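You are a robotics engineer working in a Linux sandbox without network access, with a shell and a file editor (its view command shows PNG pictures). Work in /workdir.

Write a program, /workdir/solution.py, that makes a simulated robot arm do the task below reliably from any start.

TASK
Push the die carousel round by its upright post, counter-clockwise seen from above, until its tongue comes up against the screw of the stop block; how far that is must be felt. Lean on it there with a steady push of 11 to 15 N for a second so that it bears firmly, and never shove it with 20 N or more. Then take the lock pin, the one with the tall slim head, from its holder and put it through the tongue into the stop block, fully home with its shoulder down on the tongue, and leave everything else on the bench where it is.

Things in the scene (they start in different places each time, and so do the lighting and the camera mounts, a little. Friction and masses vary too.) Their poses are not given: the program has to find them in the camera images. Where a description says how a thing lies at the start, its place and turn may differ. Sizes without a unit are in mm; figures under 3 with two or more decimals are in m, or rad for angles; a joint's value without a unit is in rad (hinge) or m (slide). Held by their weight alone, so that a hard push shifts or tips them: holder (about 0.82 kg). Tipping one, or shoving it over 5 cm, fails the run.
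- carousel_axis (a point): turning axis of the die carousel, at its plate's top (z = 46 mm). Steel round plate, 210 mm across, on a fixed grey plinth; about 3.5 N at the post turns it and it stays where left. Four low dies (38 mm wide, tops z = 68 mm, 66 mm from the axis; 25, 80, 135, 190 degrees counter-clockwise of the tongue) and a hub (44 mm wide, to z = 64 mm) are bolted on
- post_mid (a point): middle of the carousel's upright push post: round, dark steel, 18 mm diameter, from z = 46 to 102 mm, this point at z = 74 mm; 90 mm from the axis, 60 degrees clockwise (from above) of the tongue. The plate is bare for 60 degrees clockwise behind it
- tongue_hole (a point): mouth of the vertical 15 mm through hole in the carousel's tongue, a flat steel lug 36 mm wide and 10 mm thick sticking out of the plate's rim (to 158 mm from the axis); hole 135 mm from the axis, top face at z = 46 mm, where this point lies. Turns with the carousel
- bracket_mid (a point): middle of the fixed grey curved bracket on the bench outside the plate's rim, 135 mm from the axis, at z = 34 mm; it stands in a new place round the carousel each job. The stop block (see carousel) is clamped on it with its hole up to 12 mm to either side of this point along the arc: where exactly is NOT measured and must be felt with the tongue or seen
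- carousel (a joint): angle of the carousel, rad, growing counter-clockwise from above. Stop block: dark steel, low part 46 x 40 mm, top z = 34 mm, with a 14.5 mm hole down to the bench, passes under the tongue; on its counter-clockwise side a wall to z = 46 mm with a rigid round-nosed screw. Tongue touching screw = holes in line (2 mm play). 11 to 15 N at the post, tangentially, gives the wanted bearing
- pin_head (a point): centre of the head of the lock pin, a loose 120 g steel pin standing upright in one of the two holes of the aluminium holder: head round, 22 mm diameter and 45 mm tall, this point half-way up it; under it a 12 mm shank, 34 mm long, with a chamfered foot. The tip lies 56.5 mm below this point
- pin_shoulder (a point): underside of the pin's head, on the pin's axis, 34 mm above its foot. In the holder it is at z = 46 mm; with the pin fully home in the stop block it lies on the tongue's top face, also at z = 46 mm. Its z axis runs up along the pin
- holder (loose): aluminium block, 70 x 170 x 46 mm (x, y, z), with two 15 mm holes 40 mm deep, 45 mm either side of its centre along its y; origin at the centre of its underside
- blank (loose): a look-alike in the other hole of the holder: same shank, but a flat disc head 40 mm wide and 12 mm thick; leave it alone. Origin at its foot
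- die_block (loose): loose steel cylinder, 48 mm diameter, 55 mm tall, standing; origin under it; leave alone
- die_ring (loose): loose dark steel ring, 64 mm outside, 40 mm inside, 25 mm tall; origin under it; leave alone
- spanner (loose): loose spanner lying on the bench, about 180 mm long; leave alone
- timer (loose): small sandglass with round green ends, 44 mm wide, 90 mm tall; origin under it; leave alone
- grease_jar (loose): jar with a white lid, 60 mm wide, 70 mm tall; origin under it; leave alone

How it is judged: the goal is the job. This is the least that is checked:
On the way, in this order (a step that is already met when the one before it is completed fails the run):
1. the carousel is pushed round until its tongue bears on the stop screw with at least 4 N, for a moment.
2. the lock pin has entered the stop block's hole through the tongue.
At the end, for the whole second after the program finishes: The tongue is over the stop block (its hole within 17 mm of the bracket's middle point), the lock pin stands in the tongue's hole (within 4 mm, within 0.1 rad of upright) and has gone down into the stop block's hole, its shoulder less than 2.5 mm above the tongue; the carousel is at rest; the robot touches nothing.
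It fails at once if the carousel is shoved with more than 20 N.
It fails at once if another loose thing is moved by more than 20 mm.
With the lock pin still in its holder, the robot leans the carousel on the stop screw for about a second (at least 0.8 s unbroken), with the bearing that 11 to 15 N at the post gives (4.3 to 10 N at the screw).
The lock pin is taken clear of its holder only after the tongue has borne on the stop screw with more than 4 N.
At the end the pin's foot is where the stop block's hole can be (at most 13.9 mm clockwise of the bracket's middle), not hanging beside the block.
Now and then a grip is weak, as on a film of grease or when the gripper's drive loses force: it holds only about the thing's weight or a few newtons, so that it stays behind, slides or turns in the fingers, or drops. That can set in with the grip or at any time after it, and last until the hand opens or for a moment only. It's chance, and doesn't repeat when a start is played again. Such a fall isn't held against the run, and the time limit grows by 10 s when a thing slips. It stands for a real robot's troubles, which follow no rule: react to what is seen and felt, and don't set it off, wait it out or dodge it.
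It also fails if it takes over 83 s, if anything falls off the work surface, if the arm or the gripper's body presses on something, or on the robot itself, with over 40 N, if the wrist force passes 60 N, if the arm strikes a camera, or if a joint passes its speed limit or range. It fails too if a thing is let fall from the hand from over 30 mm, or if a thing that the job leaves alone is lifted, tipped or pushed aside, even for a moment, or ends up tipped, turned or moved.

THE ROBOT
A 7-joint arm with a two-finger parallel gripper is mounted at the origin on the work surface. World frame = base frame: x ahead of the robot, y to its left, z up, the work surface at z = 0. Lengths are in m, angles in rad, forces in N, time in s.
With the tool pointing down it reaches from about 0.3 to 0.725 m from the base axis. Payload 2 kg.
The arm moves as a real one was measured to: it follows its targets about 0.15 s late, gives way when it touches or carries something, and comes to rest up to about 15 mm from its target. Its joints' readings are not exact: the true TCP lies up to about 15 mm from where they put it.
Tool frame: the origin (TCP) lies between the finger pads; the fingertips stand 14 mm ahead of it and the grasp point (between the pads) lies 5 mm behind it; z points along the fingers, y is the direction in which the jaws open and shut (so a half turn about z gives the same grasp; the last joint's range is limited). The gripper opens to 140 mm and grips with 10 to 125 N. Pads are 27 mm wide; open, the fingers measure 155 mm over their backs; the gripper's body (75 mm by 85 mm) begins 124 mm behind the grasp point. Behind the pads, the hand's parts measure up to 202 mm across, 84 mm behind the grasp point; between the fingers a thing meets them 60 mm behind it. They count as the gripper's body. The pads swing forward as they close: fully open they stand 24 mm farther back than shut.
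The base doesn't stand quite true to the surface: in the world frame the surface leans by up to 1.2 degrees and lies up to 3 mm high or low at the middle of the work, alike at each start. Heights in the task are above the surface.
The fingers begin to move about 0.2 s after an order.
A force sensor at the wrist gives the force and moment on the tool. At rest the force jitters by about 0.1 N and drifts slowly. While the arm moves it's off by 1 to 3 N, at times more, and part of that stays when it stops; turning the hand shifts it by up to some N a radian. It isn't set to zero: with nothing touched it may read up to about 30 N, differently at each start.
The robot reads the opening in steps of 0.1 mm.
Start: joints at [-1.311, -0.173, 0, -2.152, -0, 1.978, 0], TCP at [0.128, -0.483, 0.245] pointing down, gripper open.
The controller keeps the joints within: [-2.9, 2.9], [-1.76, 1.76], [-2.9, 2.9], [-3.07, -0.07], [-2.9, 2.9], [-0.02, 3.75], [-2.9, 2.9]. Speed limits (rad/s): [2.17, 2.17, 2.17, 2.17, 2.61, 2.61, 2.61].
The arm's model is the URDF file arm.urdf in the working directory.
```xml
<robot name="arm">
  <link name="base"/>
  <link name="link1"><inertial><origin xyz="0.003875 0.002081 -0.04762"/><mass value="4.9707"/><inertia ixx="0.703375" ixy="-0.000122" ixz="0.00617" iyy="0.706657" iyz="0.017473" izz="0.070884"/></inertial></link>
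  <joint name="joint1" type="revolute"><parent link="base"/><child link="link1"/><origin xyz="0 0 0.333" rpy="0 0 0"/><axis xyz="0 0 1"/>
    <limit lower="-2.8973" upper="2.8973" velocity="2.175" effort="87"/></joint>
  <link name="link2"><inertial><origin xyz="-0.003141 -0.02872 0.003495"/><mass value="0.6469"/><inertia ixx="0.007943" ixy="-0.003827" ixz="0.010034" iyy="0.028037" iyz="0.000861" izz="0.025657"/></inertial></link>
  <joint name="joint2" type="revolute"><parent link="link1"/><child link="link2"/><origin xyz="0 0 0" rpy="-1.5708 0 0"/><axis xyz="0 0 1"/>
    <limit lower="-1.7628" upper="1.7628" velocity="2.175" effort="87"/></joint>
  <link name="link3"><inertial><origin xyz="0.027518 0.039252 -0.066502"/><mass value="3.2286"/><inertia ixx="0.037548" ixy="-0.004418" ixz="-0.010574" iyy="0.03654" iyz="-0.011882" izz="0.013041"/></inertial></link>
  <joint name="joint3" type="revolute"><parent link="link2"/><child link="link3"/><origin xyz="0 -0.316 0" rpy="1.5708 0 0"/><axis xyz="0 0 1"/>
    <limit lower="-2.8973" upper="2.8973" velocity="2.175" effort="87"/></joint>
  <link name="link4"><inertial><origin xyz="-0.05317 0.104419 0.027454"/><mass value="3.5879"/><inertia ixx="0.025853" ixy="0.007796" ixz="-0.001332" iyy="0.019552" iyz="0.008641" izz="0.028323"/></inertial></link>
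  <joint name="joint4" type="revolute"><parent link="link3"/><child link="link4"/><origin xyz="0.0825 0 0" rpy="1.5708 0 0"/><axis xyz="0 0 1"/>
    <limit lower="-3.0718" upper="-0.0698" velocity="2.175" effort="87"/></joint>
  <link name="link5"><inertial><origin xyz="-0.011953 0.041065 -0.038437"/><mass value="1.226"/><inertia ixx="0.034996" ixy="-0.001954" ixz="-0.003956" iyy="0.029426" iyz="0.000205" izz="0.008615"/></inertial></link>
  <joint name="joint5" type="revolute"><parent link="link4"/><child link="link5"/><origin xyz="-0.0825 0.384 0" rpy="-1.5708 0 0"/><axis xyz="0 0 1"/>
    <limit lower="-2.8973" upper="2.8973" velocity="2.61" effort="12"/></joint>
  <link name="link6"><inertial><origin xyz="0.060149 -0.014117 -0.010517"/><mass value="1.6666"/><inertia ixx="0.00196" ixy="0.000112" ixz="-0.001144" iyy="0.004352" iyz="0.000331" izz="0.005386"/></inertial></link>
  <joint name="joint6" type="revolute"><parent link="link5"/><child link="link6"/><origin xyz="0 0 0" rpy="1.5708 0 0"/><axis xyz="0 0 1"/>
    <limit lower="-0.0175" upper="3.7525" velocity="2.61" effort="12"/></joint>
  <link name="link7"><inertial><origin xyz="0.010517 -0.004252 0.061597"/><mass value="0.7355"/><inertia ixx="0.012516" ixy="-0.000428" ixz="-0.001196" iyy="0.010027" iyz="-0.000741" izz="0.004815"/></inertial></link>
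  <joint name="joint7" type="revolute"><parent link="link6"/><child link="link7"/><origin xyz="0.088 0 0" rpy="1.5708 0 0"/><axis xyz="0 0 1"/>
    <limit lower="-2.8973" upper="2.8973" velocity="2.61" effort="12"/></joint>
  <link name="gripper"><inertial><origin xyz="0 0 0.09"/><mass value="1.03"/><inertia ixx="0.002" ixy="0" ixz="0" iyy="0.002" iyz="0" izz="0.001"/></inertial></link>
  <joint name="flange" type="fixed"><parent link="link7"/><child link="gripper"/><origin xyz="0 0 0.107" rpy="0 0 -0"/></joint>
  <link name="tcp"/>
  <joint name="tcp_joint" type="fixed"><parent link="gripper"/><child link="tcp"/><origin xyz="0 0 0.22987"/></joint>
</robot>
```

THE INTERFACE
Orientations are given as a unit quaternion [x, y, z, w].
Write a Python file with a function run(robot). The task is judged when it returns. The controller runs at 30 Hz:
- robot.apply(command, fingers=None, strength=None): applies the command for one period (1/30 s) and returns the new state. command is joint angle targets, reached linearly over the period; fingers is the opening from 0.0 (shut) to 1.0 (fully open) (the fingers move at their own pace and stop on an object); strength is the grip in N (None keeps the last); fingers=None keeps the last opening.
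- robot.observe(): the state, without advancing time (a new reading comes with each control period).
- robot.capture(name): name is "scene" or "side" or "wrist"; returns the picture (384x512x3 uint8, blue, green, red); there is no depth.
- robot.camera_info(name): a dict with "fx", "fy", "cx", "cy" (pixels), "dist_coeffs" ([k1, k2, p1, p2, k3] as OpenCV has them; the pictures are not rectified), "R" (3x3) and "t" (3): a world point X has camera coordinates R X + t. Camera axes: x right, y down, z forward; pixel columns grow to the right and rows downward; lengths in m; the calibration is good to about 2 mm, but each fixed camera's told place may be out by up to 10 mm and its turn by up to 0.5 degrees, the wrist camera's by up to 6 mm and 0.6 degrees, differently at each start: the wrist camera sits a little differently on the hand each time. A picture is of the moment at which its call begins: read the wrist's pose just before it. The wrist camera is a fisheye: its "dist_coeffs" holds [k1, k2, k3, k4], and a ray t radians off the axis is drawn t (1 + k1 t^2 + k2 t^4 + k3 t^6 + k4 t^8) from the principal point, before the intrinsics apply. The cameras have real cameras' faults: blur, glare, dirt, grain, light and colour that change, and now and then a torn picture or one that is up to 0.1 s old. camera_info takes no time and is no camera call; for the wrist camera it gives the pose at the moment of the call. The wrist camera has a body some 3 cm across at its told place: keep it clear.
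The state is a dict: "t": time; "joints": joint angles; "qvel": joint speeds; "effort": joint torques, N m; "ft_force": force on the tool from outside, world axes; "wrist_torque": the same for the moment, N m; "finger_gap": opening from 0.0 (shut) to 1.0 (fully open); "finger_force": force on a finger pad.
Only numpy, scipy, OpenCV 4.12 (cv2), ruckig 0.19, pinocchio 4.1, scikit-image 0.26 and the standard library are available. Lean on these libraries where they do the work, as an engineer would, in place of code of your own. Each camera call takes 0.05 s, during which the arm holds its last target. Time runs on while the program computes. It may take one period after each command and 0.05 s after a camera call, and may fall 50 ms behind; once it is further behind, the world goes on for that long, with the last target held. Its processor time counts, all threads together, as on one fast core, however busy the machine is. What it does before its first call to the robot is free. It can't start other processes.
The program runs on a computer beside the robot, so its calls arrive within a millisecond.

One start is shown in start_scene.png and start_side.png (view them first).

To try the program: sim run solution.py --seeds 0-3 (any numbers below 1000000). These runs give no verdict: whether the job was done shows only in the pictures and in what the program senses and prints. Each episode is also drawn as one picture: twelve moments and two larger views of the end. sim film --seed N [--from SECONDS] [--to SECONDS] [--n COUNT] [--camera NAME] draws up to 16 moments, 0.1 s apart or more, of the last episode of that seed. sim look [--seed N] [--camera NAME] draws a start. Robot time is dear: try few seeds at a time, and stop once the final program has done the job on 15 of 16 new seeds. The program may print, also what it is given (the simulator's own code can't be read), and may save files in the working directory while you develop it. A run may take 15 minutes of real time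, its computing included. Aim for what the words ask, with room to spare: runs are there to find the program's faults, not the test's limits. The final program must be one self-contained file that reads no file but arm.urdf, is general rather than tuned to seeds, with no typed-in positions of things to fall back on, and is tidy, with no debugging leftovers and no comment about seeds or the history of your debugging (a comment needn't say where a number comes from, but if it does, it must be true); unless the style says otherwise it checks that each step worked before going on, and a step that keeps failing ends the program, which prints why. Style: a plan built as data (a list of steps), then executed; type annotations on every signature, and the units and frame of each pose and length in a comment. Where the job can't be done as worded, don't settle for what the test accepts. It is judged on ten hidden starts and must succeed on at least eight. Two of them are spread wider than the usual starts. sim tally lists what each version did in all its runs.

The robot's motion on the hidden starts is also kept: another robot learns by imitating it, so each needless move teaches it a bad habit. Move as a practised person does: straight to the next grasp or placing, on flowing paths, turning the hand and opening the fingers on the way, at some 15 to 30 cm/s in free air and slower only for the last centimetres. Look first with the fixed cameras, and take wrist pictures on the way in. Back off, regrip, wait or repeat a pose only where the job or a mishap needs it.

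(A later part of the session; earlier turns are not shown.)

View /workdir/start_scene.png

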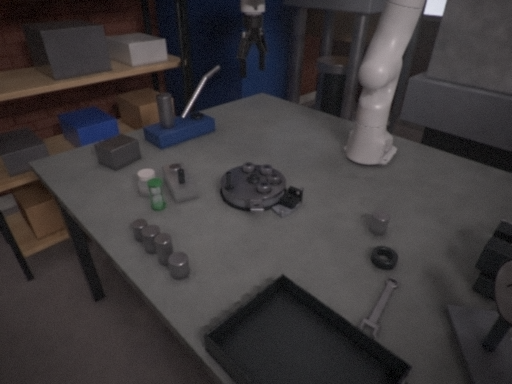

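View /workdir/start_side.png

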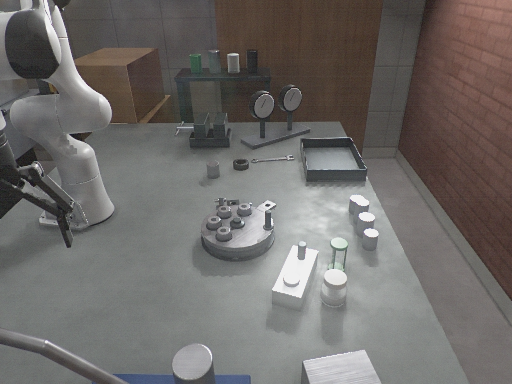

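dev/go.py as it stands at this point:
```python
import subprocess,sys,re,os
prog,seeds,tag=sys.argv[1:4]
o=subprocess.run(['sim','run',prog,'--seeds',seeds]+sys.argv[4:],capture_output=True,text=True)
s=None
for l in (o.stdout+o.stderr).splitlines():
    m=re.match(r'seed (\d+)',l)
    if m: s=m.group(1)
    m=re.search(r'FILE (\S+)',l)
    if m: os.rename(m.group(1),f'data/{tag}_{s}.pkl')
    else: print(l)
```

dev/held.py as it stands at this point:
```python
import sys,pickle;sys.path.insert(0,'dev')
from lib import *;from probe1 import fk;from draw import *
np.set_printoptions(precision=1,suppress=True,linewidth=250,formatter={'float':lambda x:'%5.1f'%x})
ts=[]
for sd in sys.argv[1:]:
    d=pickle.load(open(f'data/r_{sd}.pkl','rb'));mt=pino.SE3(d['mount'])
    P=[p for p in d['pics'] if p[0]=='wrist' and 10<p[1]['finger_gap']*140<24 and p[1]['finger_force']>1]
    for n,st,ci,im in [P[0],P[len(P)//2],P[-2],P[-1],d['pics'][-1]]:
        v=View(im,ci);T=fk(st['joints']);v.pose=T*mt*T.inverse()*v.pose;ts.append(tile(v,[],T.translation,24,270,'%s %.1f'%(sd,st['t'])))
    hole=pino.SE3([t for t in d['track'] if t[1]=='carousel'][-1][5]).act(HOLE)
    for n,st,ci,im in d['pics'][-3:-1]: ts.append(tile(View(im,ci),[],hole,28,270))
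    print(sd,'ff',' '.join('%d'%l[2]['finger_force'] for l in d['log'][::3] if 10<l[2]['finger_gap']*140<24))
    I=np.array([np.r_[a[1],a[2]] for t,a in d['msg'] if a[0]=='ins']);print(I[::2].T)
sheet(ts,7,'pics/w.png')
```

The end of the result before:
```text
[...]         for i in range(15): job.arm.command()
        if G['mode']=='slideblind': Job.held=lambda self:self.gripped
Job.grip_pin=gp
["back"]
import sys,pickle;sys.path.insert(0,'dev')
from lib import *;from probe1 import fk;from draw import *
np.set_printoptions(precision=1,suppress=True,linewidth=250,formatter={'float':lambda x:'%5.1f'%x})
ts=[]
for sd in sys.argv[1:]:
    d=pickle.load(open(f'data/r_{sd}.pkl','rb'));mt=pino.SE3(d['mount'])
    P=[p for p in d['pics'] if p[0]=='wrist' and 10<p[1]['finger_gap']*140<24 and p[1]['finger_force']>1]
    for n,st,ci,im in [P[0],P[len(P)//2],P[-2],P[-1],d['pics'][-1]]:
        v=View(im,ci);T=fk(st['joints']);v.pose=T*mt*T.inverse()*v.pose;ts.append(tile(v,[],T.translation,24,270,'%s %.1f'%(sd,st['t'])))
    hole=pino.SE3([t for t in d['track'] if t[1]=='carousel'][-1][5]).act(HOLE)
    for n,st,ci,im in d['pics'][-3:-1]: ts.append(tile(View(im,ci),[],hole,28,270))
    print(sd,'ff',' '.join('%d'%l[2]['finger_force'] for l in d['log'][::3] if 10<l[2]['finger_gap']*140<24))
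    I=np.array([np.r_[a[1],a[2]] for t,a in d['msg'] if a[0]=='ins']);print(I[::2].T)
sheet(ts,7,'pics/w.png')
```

```bash
cd /workdir && echo '["drop"]' > dev/modes.json && python3 dev/go.py dev/injsol.py 40-43 r | grep -vE "mount|survey|printed"
```

```text
seed 40: ran (23.3 s, 3.47 s of it while the program computed)
  peaks (forces smoothed over 0.04 s; joint_speed as a share of its limit): {'wrist_N': 13.23, 'joint_speed': 0.53}
    MODE drop 1.607842318051051
    3.94 stop [63.863 63.688 62.917 63.081 63.218]
    6.38 felt 62.658 0.879 4.009 -0.033
    8.61 lean 13.168 [ 4.456 12.455 -1.316] [6.836 7.377 4.034]
    8.6 s: leaned on the stop with 13.2 N.
    11.44 grip 19.665 58.619 [-0.206  0.266  0.893] [ 0.02 -0.01 -1.  ] -0.396
    13.7 s: could not bring the pin to the tongue: it slipped out of the fingers.
    14.51 lying [0.675 0.054 0.008] [0. 1. 0.] 0.446 0.288
    14.51 stands 0.303 0.107
    15.77 lying [0.624 0.035 0.055] [ 0.259 -0.966  0.   ] 0.405 0.342
    15.77 stands 0.421 0.300
    16.85 lying [0.664 0.044 0.009] [0.259 0.966 0.   ] 0.418 0.343
    16.85 stands 0.307 -0.002
    17.86 lying [0.661 0.041 0.009] [0.259 0.966 0.   ] 0.414 0.309
    17.86 stands 0.452 0.400
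    18.3 s: could not find the pin: it is not clearly seen within reach.
    18.52 lying [0.661 0.042 0.009] [0.259 0.966 0.   ] 0.444 0.327
    18.52 stands 0.464 0.439
    19.07 lying [0.686 0.011 0.056] [-0. -1.  0.] 0.392 0.363
    19.07 stands 0.464 0.428
    20.04 lying [0.654 0.048 0.01 ] [0.259 0.966 0.   ] 0.456 0.330
    20.04 stands 0.487 0.487
    21.04 lying [0.667 0.045 0.01 ] [0. 1. 0.] 0.412 0.344
    21.04 stands 0.402 0.357
    21.7 s: could not find the pin: it is not clearly seen within reach.
    No tries are left for this step: giving up.
seed 41: ran (20.12 s, 2.07 s of it while the program computed)
  peaks (forces smoothed over 0.04 s; joint_speed as a share of its limit): {'wrist_N': 13.5, 'joint_speed': 0.38}
    MODE drop 1.8038009994071822
    4.13 stop [90.221 89.945 88.964 88.996 90.072]
    6.97 felt 89.358 0.923 4.656 0.733
    9.30 lean 13.360 [-11.986   5.901   1.005] [-7.892  6.462 -2.318]
    9.3 s: leaned on the stop with 13.4 N.
    12.60 grip 19.435 59.010 [-0.337 -0.539  1.053] [ 0.013  0.004 -1.   ] 1.159
    15.0 s: could not bring the pin to the tongue: it slipped out of the fingers.
    15.88 lying [ 0.359 -0.032  0.01 ] [0. 1. 0.] 0.799 0.534
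    17.17 lying [ 0.199 -0.019  0.01 ] [0. 1. 0.] 1.091 0.529
    17.5 s: could not lay the fallen pin on the holder: the arm cannot get the hand there.
    17.68 lying [ 0.175 -0.015  0.01 ] [0. 1. 0.] 0.993 0.564
    18.0 s: could not lay the fallen pin on the holder: the arm cannot get the hand there.
    18.20 lying [ 0.163 -0.015  0.01 ] [0. 1. 0.] 1.055 0.565
    18.5 s: could not lay the fallen pin on the holder: the arm cannot get the hand there.
    No tries are left for this step: giving up.
seed 42: ran (39.38 s, 1.34 s of it while the program computed)
  peaks (forces smoothed over 0.04 s; joint_speed as a share of its limit): {'wrist_N': 13.47, 'joint_speed': 0.46}
    MODE drop 0.783558307433126
    4.11 stop [88.191 86.777 87.062 87.127 87.039]
    7.01 felt 87.193 -0.207 3.826 0.011
    9.34 lean 13.466 [-8.583 10.396  1.043] [-4.22  10.621 -2.934]
    9.3 s: leaned on the stop with 13.5 N.
    12.07 grip 19.435 58.663 [-0.49  -0.405  1.08 ] [ 0.02  -0.001 -1.   ] 0.697
    13.5 s: could not bring the pin to the tongue: it slipped out of the fingers.
    14.36 lying [ 0.474 -0.153  0.01 ] [-0.966 -0.259  0.   ] 0.810 0.421
    17.92 grip 19.665 35.574 [ 1.656 -0.623  3.192] [-1.    -0.005 -0.001] 0.361
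    30.17 grip 18.055 59.391 [ 3.6   -1.66   7.085] [ 0.703  0.127 -0.7  ] 1.237
    34.32 over 1.237 -0.787 33.000 0.000 8
    36.42 lowered [-3.24   0.328 38.436] [-1.321 -1.432  4.785] 63.392
    36.4 s: the pin came to bear 38 mm down.
    37.57 stands 0.376 -0.012
    37.62 stands 0.372 -0.011
    37.67 stands 0.380 -0.013
    37.7 s: could not leave the pin in place: the pin is not seen standing in the tongue.
    No tries are left for this step: giving up.
seed 43: stopped at 25.42 s: the force at the wrist passed 60 N (25.42 s, 2.81 s of it while the program computed)
  peaks (forces smoothed over 0.04 s; joint_speed as a share of its limit): {'wrist_N': 61.33, 'joint_speed': 0.5}
    MODE drop 1.8730558036250207
    3.92 stop [80.005 79.786 78.933 79.1   80.181]
    6.68 felt 79.281 0.793 4.090 0.431
    8.98 lean 13.465 [-6.379 11.87   1.208] [-2.015 10.322 -3.406]
    9.0 s: leaned on the stop with 13.5 N.
    12.38 grip 19.435 58.979 [-0.278 -0.386  0.576] [ 0.02  -0.001 -1.   ] 0.512
    14.9 s: could not bring the pin to the tongue: it slipped out of the fingers.
    15.72 lying [ 0.628 -0.182  0.011] [-0.866 -0.5    0.   ] 0.215 0.377
    15.72 stands 0.044 0.000
    17.25 lying [ 0.633 -0.016  0.057] [-0. -1.  0.] 0.471 0.342
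    18.71 lying [ 0.634 -0.05   0.057] [0. 1. 0.] 0.372 0.414
    18.71 stands 0.168 -0.019
    19.65 lying [ 0.635 -0.051  0.058] [0. 1. 0.] 0.363 0.422
    20.1 s: could not find the pin: it is not clearly seen within reach.
    20.25 lying [ 0.636 -0.049  0.058] [0. 1. 0.] 0.431 0.395
    20.81 lying [ 0.633 -0.051  0.058] [0. 1. 0.] 0.398 0.421
    21.41 lying [ 0.634 -0.049  0.058] [0. 1. 0.] 0.480 0.421
    24.88 grip 16.445 61.225 [-3.15  -1.299  4.179] [ 1.    -0.001  0.001] 1.480
    25.4 s: could not lay the fallen pin on the holder: the hand met something on its way.
seed 40 drawn, picture: /workdir/pics/film_119_40.png
seed 41 drawn, picture: /workdir/pics/film_119_41.png
seed 42 drawn, picture: /workdir/pics/film_119_42.png
seed 43 drawn, picture: /workdir/pics/film_119_43.png
4 run
```

View /workdir/pics/film_119_42.png

View /workdir/pics/film_119_43.png

```bash
cd /workdir && cat dev/log.py; python3 dev/log.py 43 23.3 25.5 2; python3 dev/held.py 42 | head -20
```

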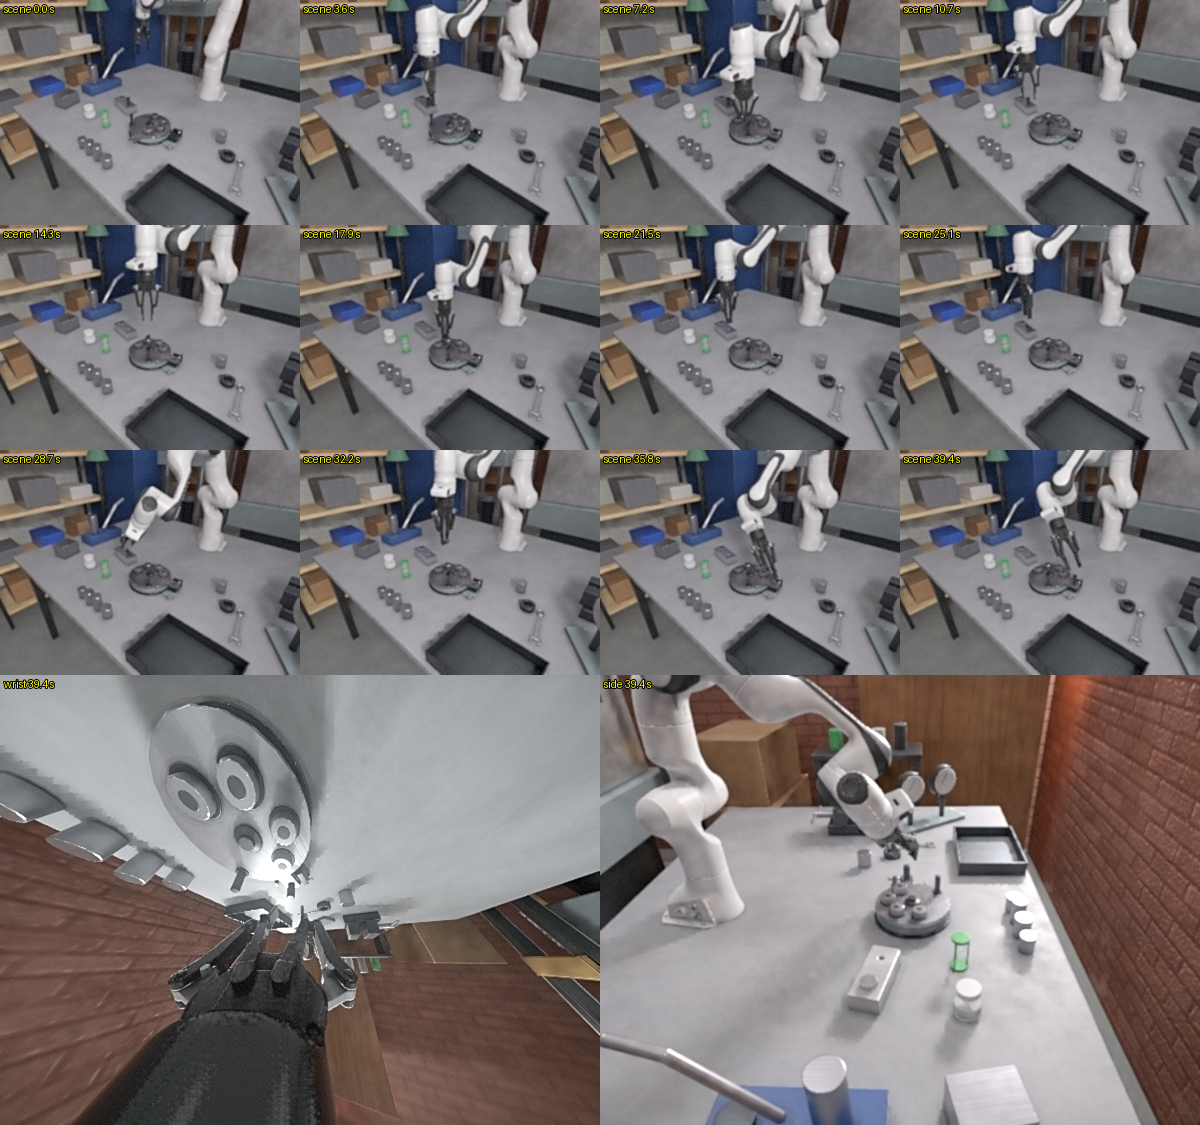

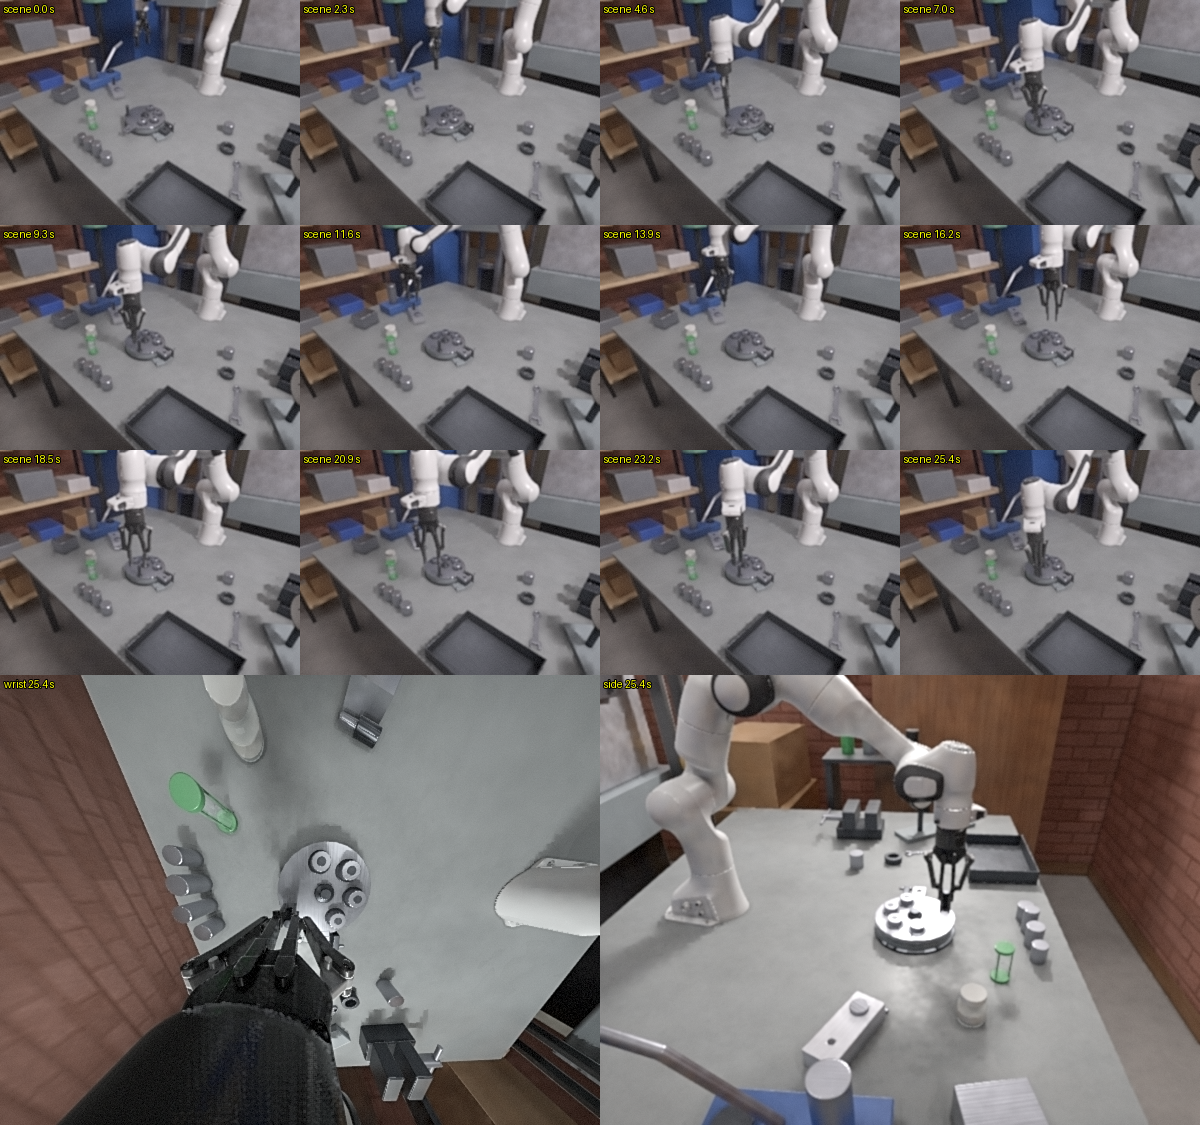

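```text
import sys,pickle;sys.path.insert(0,'dev')
from lib import *;from probe1 import fk
np.set_printoptions(precision=1,suppress=True,linewidth=220,formatter={'float':lambda x:'%6.1f'%x})
d=pickle.load(open(f'data/r_{sys.argv[1]}.pkl','rb'));a,b,n=float(sys.argv[2]),float(sys.argv[3]),int(sys.argv[4])
L=d['log'];ts=np.array([l[2]['t'] for l in L]);S=np.array([l[0] for l in L]);f0=None;out=[]
for k,(r,q,s,trim,f) in enumerate(L):
    if a<=s['t']<=b and k%n==0:
        if f0 is None:f0=s['ft_force'];m0=s['wrist_torque']
        rd=np.array([np.interp(s['t']-.055,ts,c) for c in S.T]);e=difference(fk(s['joints']),stance_pose(rd))*[1e3,1e3,1e3,57,57,57]
        out.append((s['t'],' '.join(map(str,(r[:4]*[1e3,1e3,1e3,57.3],'e',e,'F',s['ft_force']-f0,'trim',trim,'%.1f %.0f'%(s['finger_gap']*140,s['finger_force']))))))
out+=[(t+1e-4,' '.join(map(str,m))) for t,m in d['msg'] if a<=t<=b and m[0]!='ins']
for t,m in sorted(out):print('%.2f'%t,m)
42 ff 0 0 6 59 59 59 59 59 59 59 59 59 59 0 0 0 0 0 35 59 59 59 59 59 59 59 59 59 59 59 59 59 59 59 59 59 59 59 59 59 59 59 59 59 59 59 59 59 59 59 59 59 59 59 59 59 59 59 60 60 59 59 59 59 59 59 59 59 59 59 59 59 59 59 59 59 59 59 59 59 59 59 59 59 59 59 59 59 59 59 59 59 59 59 59 59 59 59 59 59 59 59 59 59 59 59 59 59 59 59 59 59 58 59 59 59 59 59 63 62 61
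[[  1.7   1.3   0.5  -0.1  -0.2   0.1   0.3   0.4   0.4   0.4   0.2   0.0   0.2   0.2   0.1   0.2   0.2  -0.9  -1.6  -1.9  -1.9  -2.5  -2.4  -2.5  -2.5  -2.6  -2.7  -2.7  -3.0  -3.0  -3.0  -3.0]
 [ -0.3  -0.3  -0.3   0.2   0.9   1.1   0.9   0.4  -0.1  -0.2  -0.1   0.1   0.2   0.3   0.5   0.7   0.8   0.3   0.2   0.2   0.1   0.2   0.5   0.3   0.1   0.0   0.3   0.4   0.4   0.4   0.4   0.5]
 [-13.1  -9.3  -9.0  -7.5  -5.2  -3.0  -1.2   0.4   1.8   3.1   4.3   5.6   7.1   8.9  11.2  13.9  16.5  18.0  19.4  19.7  20.1  21.3  23.8  25.4  27.0  28.9  31.0  32.7  34.0  35.3  36.8  38.2]
 [ -0.1  -0.0   0.1   0.0   0.3  -0.1  -0.0   0.2   0.1  -0.1  -0.3  -0.2   0.2  -0.0  -0.2   0.2  -0.1  -0.6   1.1   0.8   0.6   1.2   2.1   1.8   1.7   0.8   0.6   0.9   0.8   0.8   0.7   0.5]
 [ -0.1   0.1   0.1   0.1  -0.0  -0.1  -0.1  -0.0   0.2   0.4   0.2   0.2  -0.2  -0.1  -0.3   0.1   0.3  -0.7  -0.2   0.0   0.1   0.0   0.2   0.4  -0.1   0.1  -0.1   0.1   0.3   0.2   0.4   0.1]
 [  0.0   0.2   1.0   0.7   0.7   0.4   0.4   0.4   0.4   0.4   0.2   0.6   0.3   1.0   0.7   0.1   0.5   4.7   1.1   1.0   1.8   1.7   0.7   0.9   0.8   0.4   0.4   0.3   0.6   0.8   0.6   1.4]]
Traceback (most recent call last):
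  File "/workdir/dev/log.py", line 4, in <module>
    d=pickle.load(open(f'data/r_{sys.argv[1]}.pkl','rb'));a,b,n=float(sys.argv[2]),float(sys.argv[3]),int(sys.argv[4])
                  ~~~~^^^^^^^^^^^^^^^^^^^^^^^^^^^^^^^^^^
FileNotFoundError: [Errno 2] No such file or directory: 'data/r_43.pkl'
```

View /workdir/pics/film_119_40.png

```bash
cd /workdir && cat dev/ly.py; ls data | tr '\n' ' '
```

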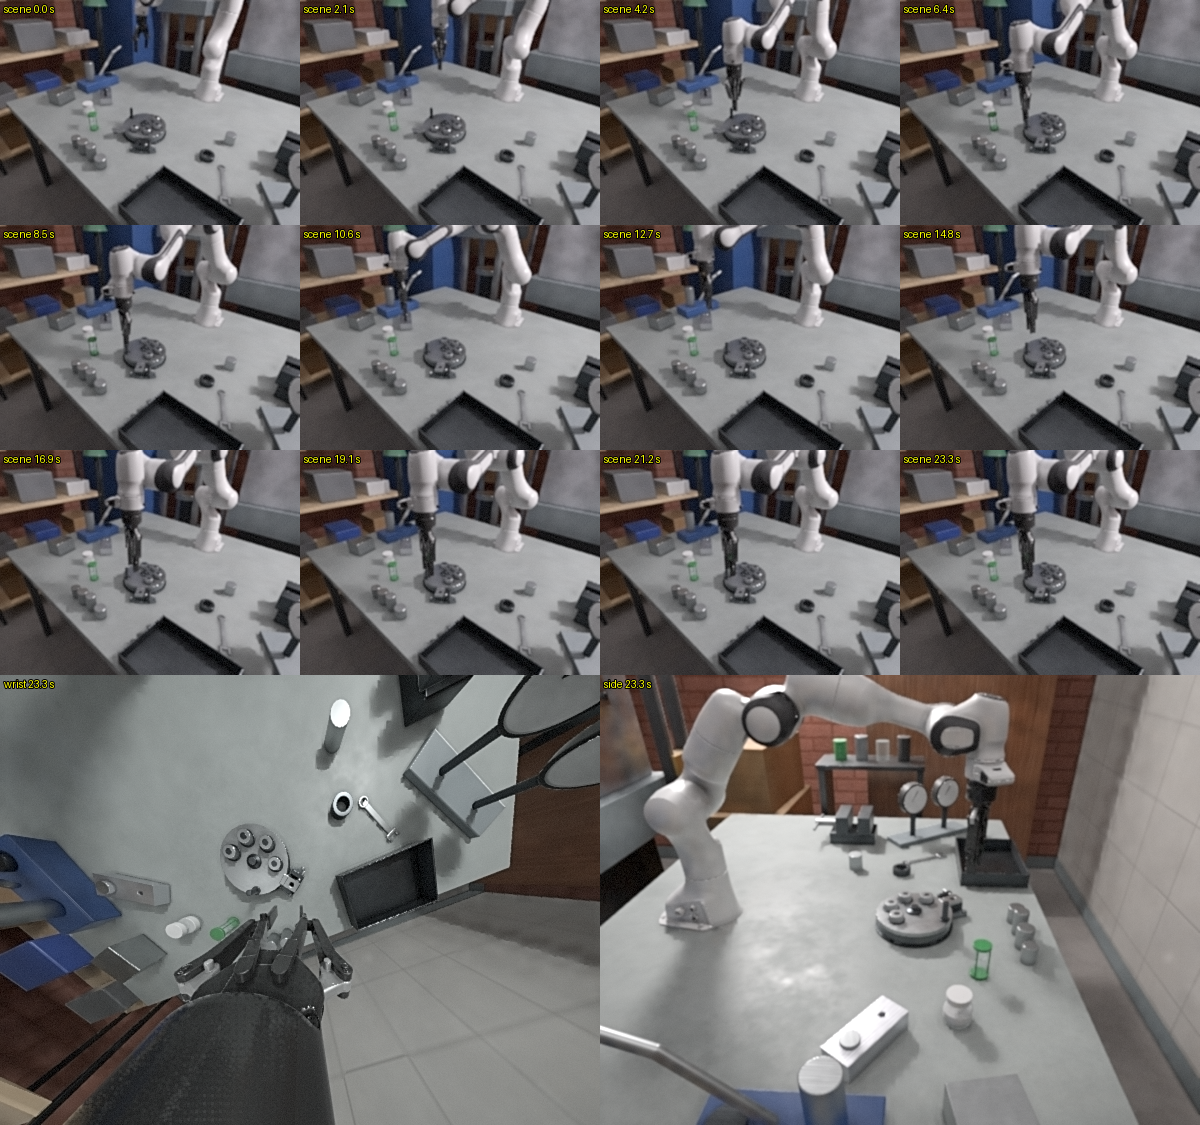

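```text
import sys,pickle;sys.path.insert(0,'dev')
from lib import *;from probe1 import fk;from draw import *
ts=[];PS=pin_shape()
for sd in sys.argv[1:]:
    d=pickle.load(open(f'data/r_{sd}.pkl','rb'));mt=pino.SE3(d['mount'])
    M=[(t,a) for t,a in d['msg'] if a[0]=='lying']
    if not M: continue
    t,a=M[0];pose=upright(a[1],np.arctan2(a[2][1],a[2][0]))*pino.SE3(pino.rpy.rpyToMatrix(0,np.pi/2,0),np.zeros(3));row=[]
    for n,st,ci,im in [p for p in d['pics'] if p[1]['t']<t-.01][-3:]:
        v=View(im,ci);T=fk(st['joints'])
        if n=='wrist':v.pose=T*mt*T.inverse()*v.pose
        row.append(tile(v,[(PS,pose)],a[1],50,380,sd+n))
    K=[k for k in d['track'] if k[1]=='pin' and k[2]][:9]
    for k in ([K[len(K)//2],K[-1]] if K else []):
        n,st,ci,im=d['pics'][k[0]];v=View(im,ci);v.pose=pino.SE3(k[3]);row.append(tile(v,[(PS,pino.SE3(k[5]))],k[5][:3,3],50,380,'%.1f'%st['t']))
    ts+=row+[row[0]*0]*(5-len(row))
sheet(ts,5,'pics/w.png')
d_10.pkl d_11.pkl d_12.pkl d_13.pkl d_8.pkl d_9.pkl p0_0.pkl p0_1.pkl p0_10.pkl p0_100.pkl p0_101.pkl p0_102.pkl p0_103.pkl p0_104.pkl p0_105.pkl p0_106.pkl p0_107.pkl p0_108.pkl p0_109.pkl p0_11.pkl p0_110.pkl p0_111.pkl p0_112.pkl p0_113.pkl p0_114.pkl p0_115.pkl p0_116.pkl p0_117.pkl p0_118.pkl p0_119.pkl p0_120.pkl p0_121.pkl p0_122.pkl p0_123.pkl p0_124.pkl p0_125.pkl p0_126.pkl p0_127.pkl p0_128.pkl p0_129.pkl p0_130.pkl p0_131.pkl p0_132.pkl p0_133.pkl p0_134.pkl p0_135.pkl p0_136.pkl p0_137.pkl p0_138.pkl p0_139.pkl p0_140.pkl p0_141.pkl p0_142.pkl p0_143.pkl p0_144.pkl p0_145.pkl p0_146.pkl p0_147.pkl p0_2.pkl p0_3.pkl p0_4.pkl p0_5.pkl p0_6.pkl p0_7.pkl p0_8.pkl p0_9.pkl p1_0.pkl p1_1.pkl p1_2.pkl r_0.pkl r_1.pkl r_124.pkl r_125.pkl r_126.pkl r_127.pkl r_128.pkl r_129.pkl r_130.pkl r_131.pkl r_14.pkl r_15.pkl r_16.pkl r_17.pkl r_18.pkl r_19.pkl r_2.pkl r_20.pkl r_21.pkl r_22.pkl r_23.pkl r_24.pkl r_25.pkl r_26.pkl r_27.pkl r_28.pkl r_3.pkl r_30.pkl r_31.pkl r_4.pkl r_40.pkl r_41.pkl r_42.pkl r_5.pkl r_6.pkl r_7.pkl
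```

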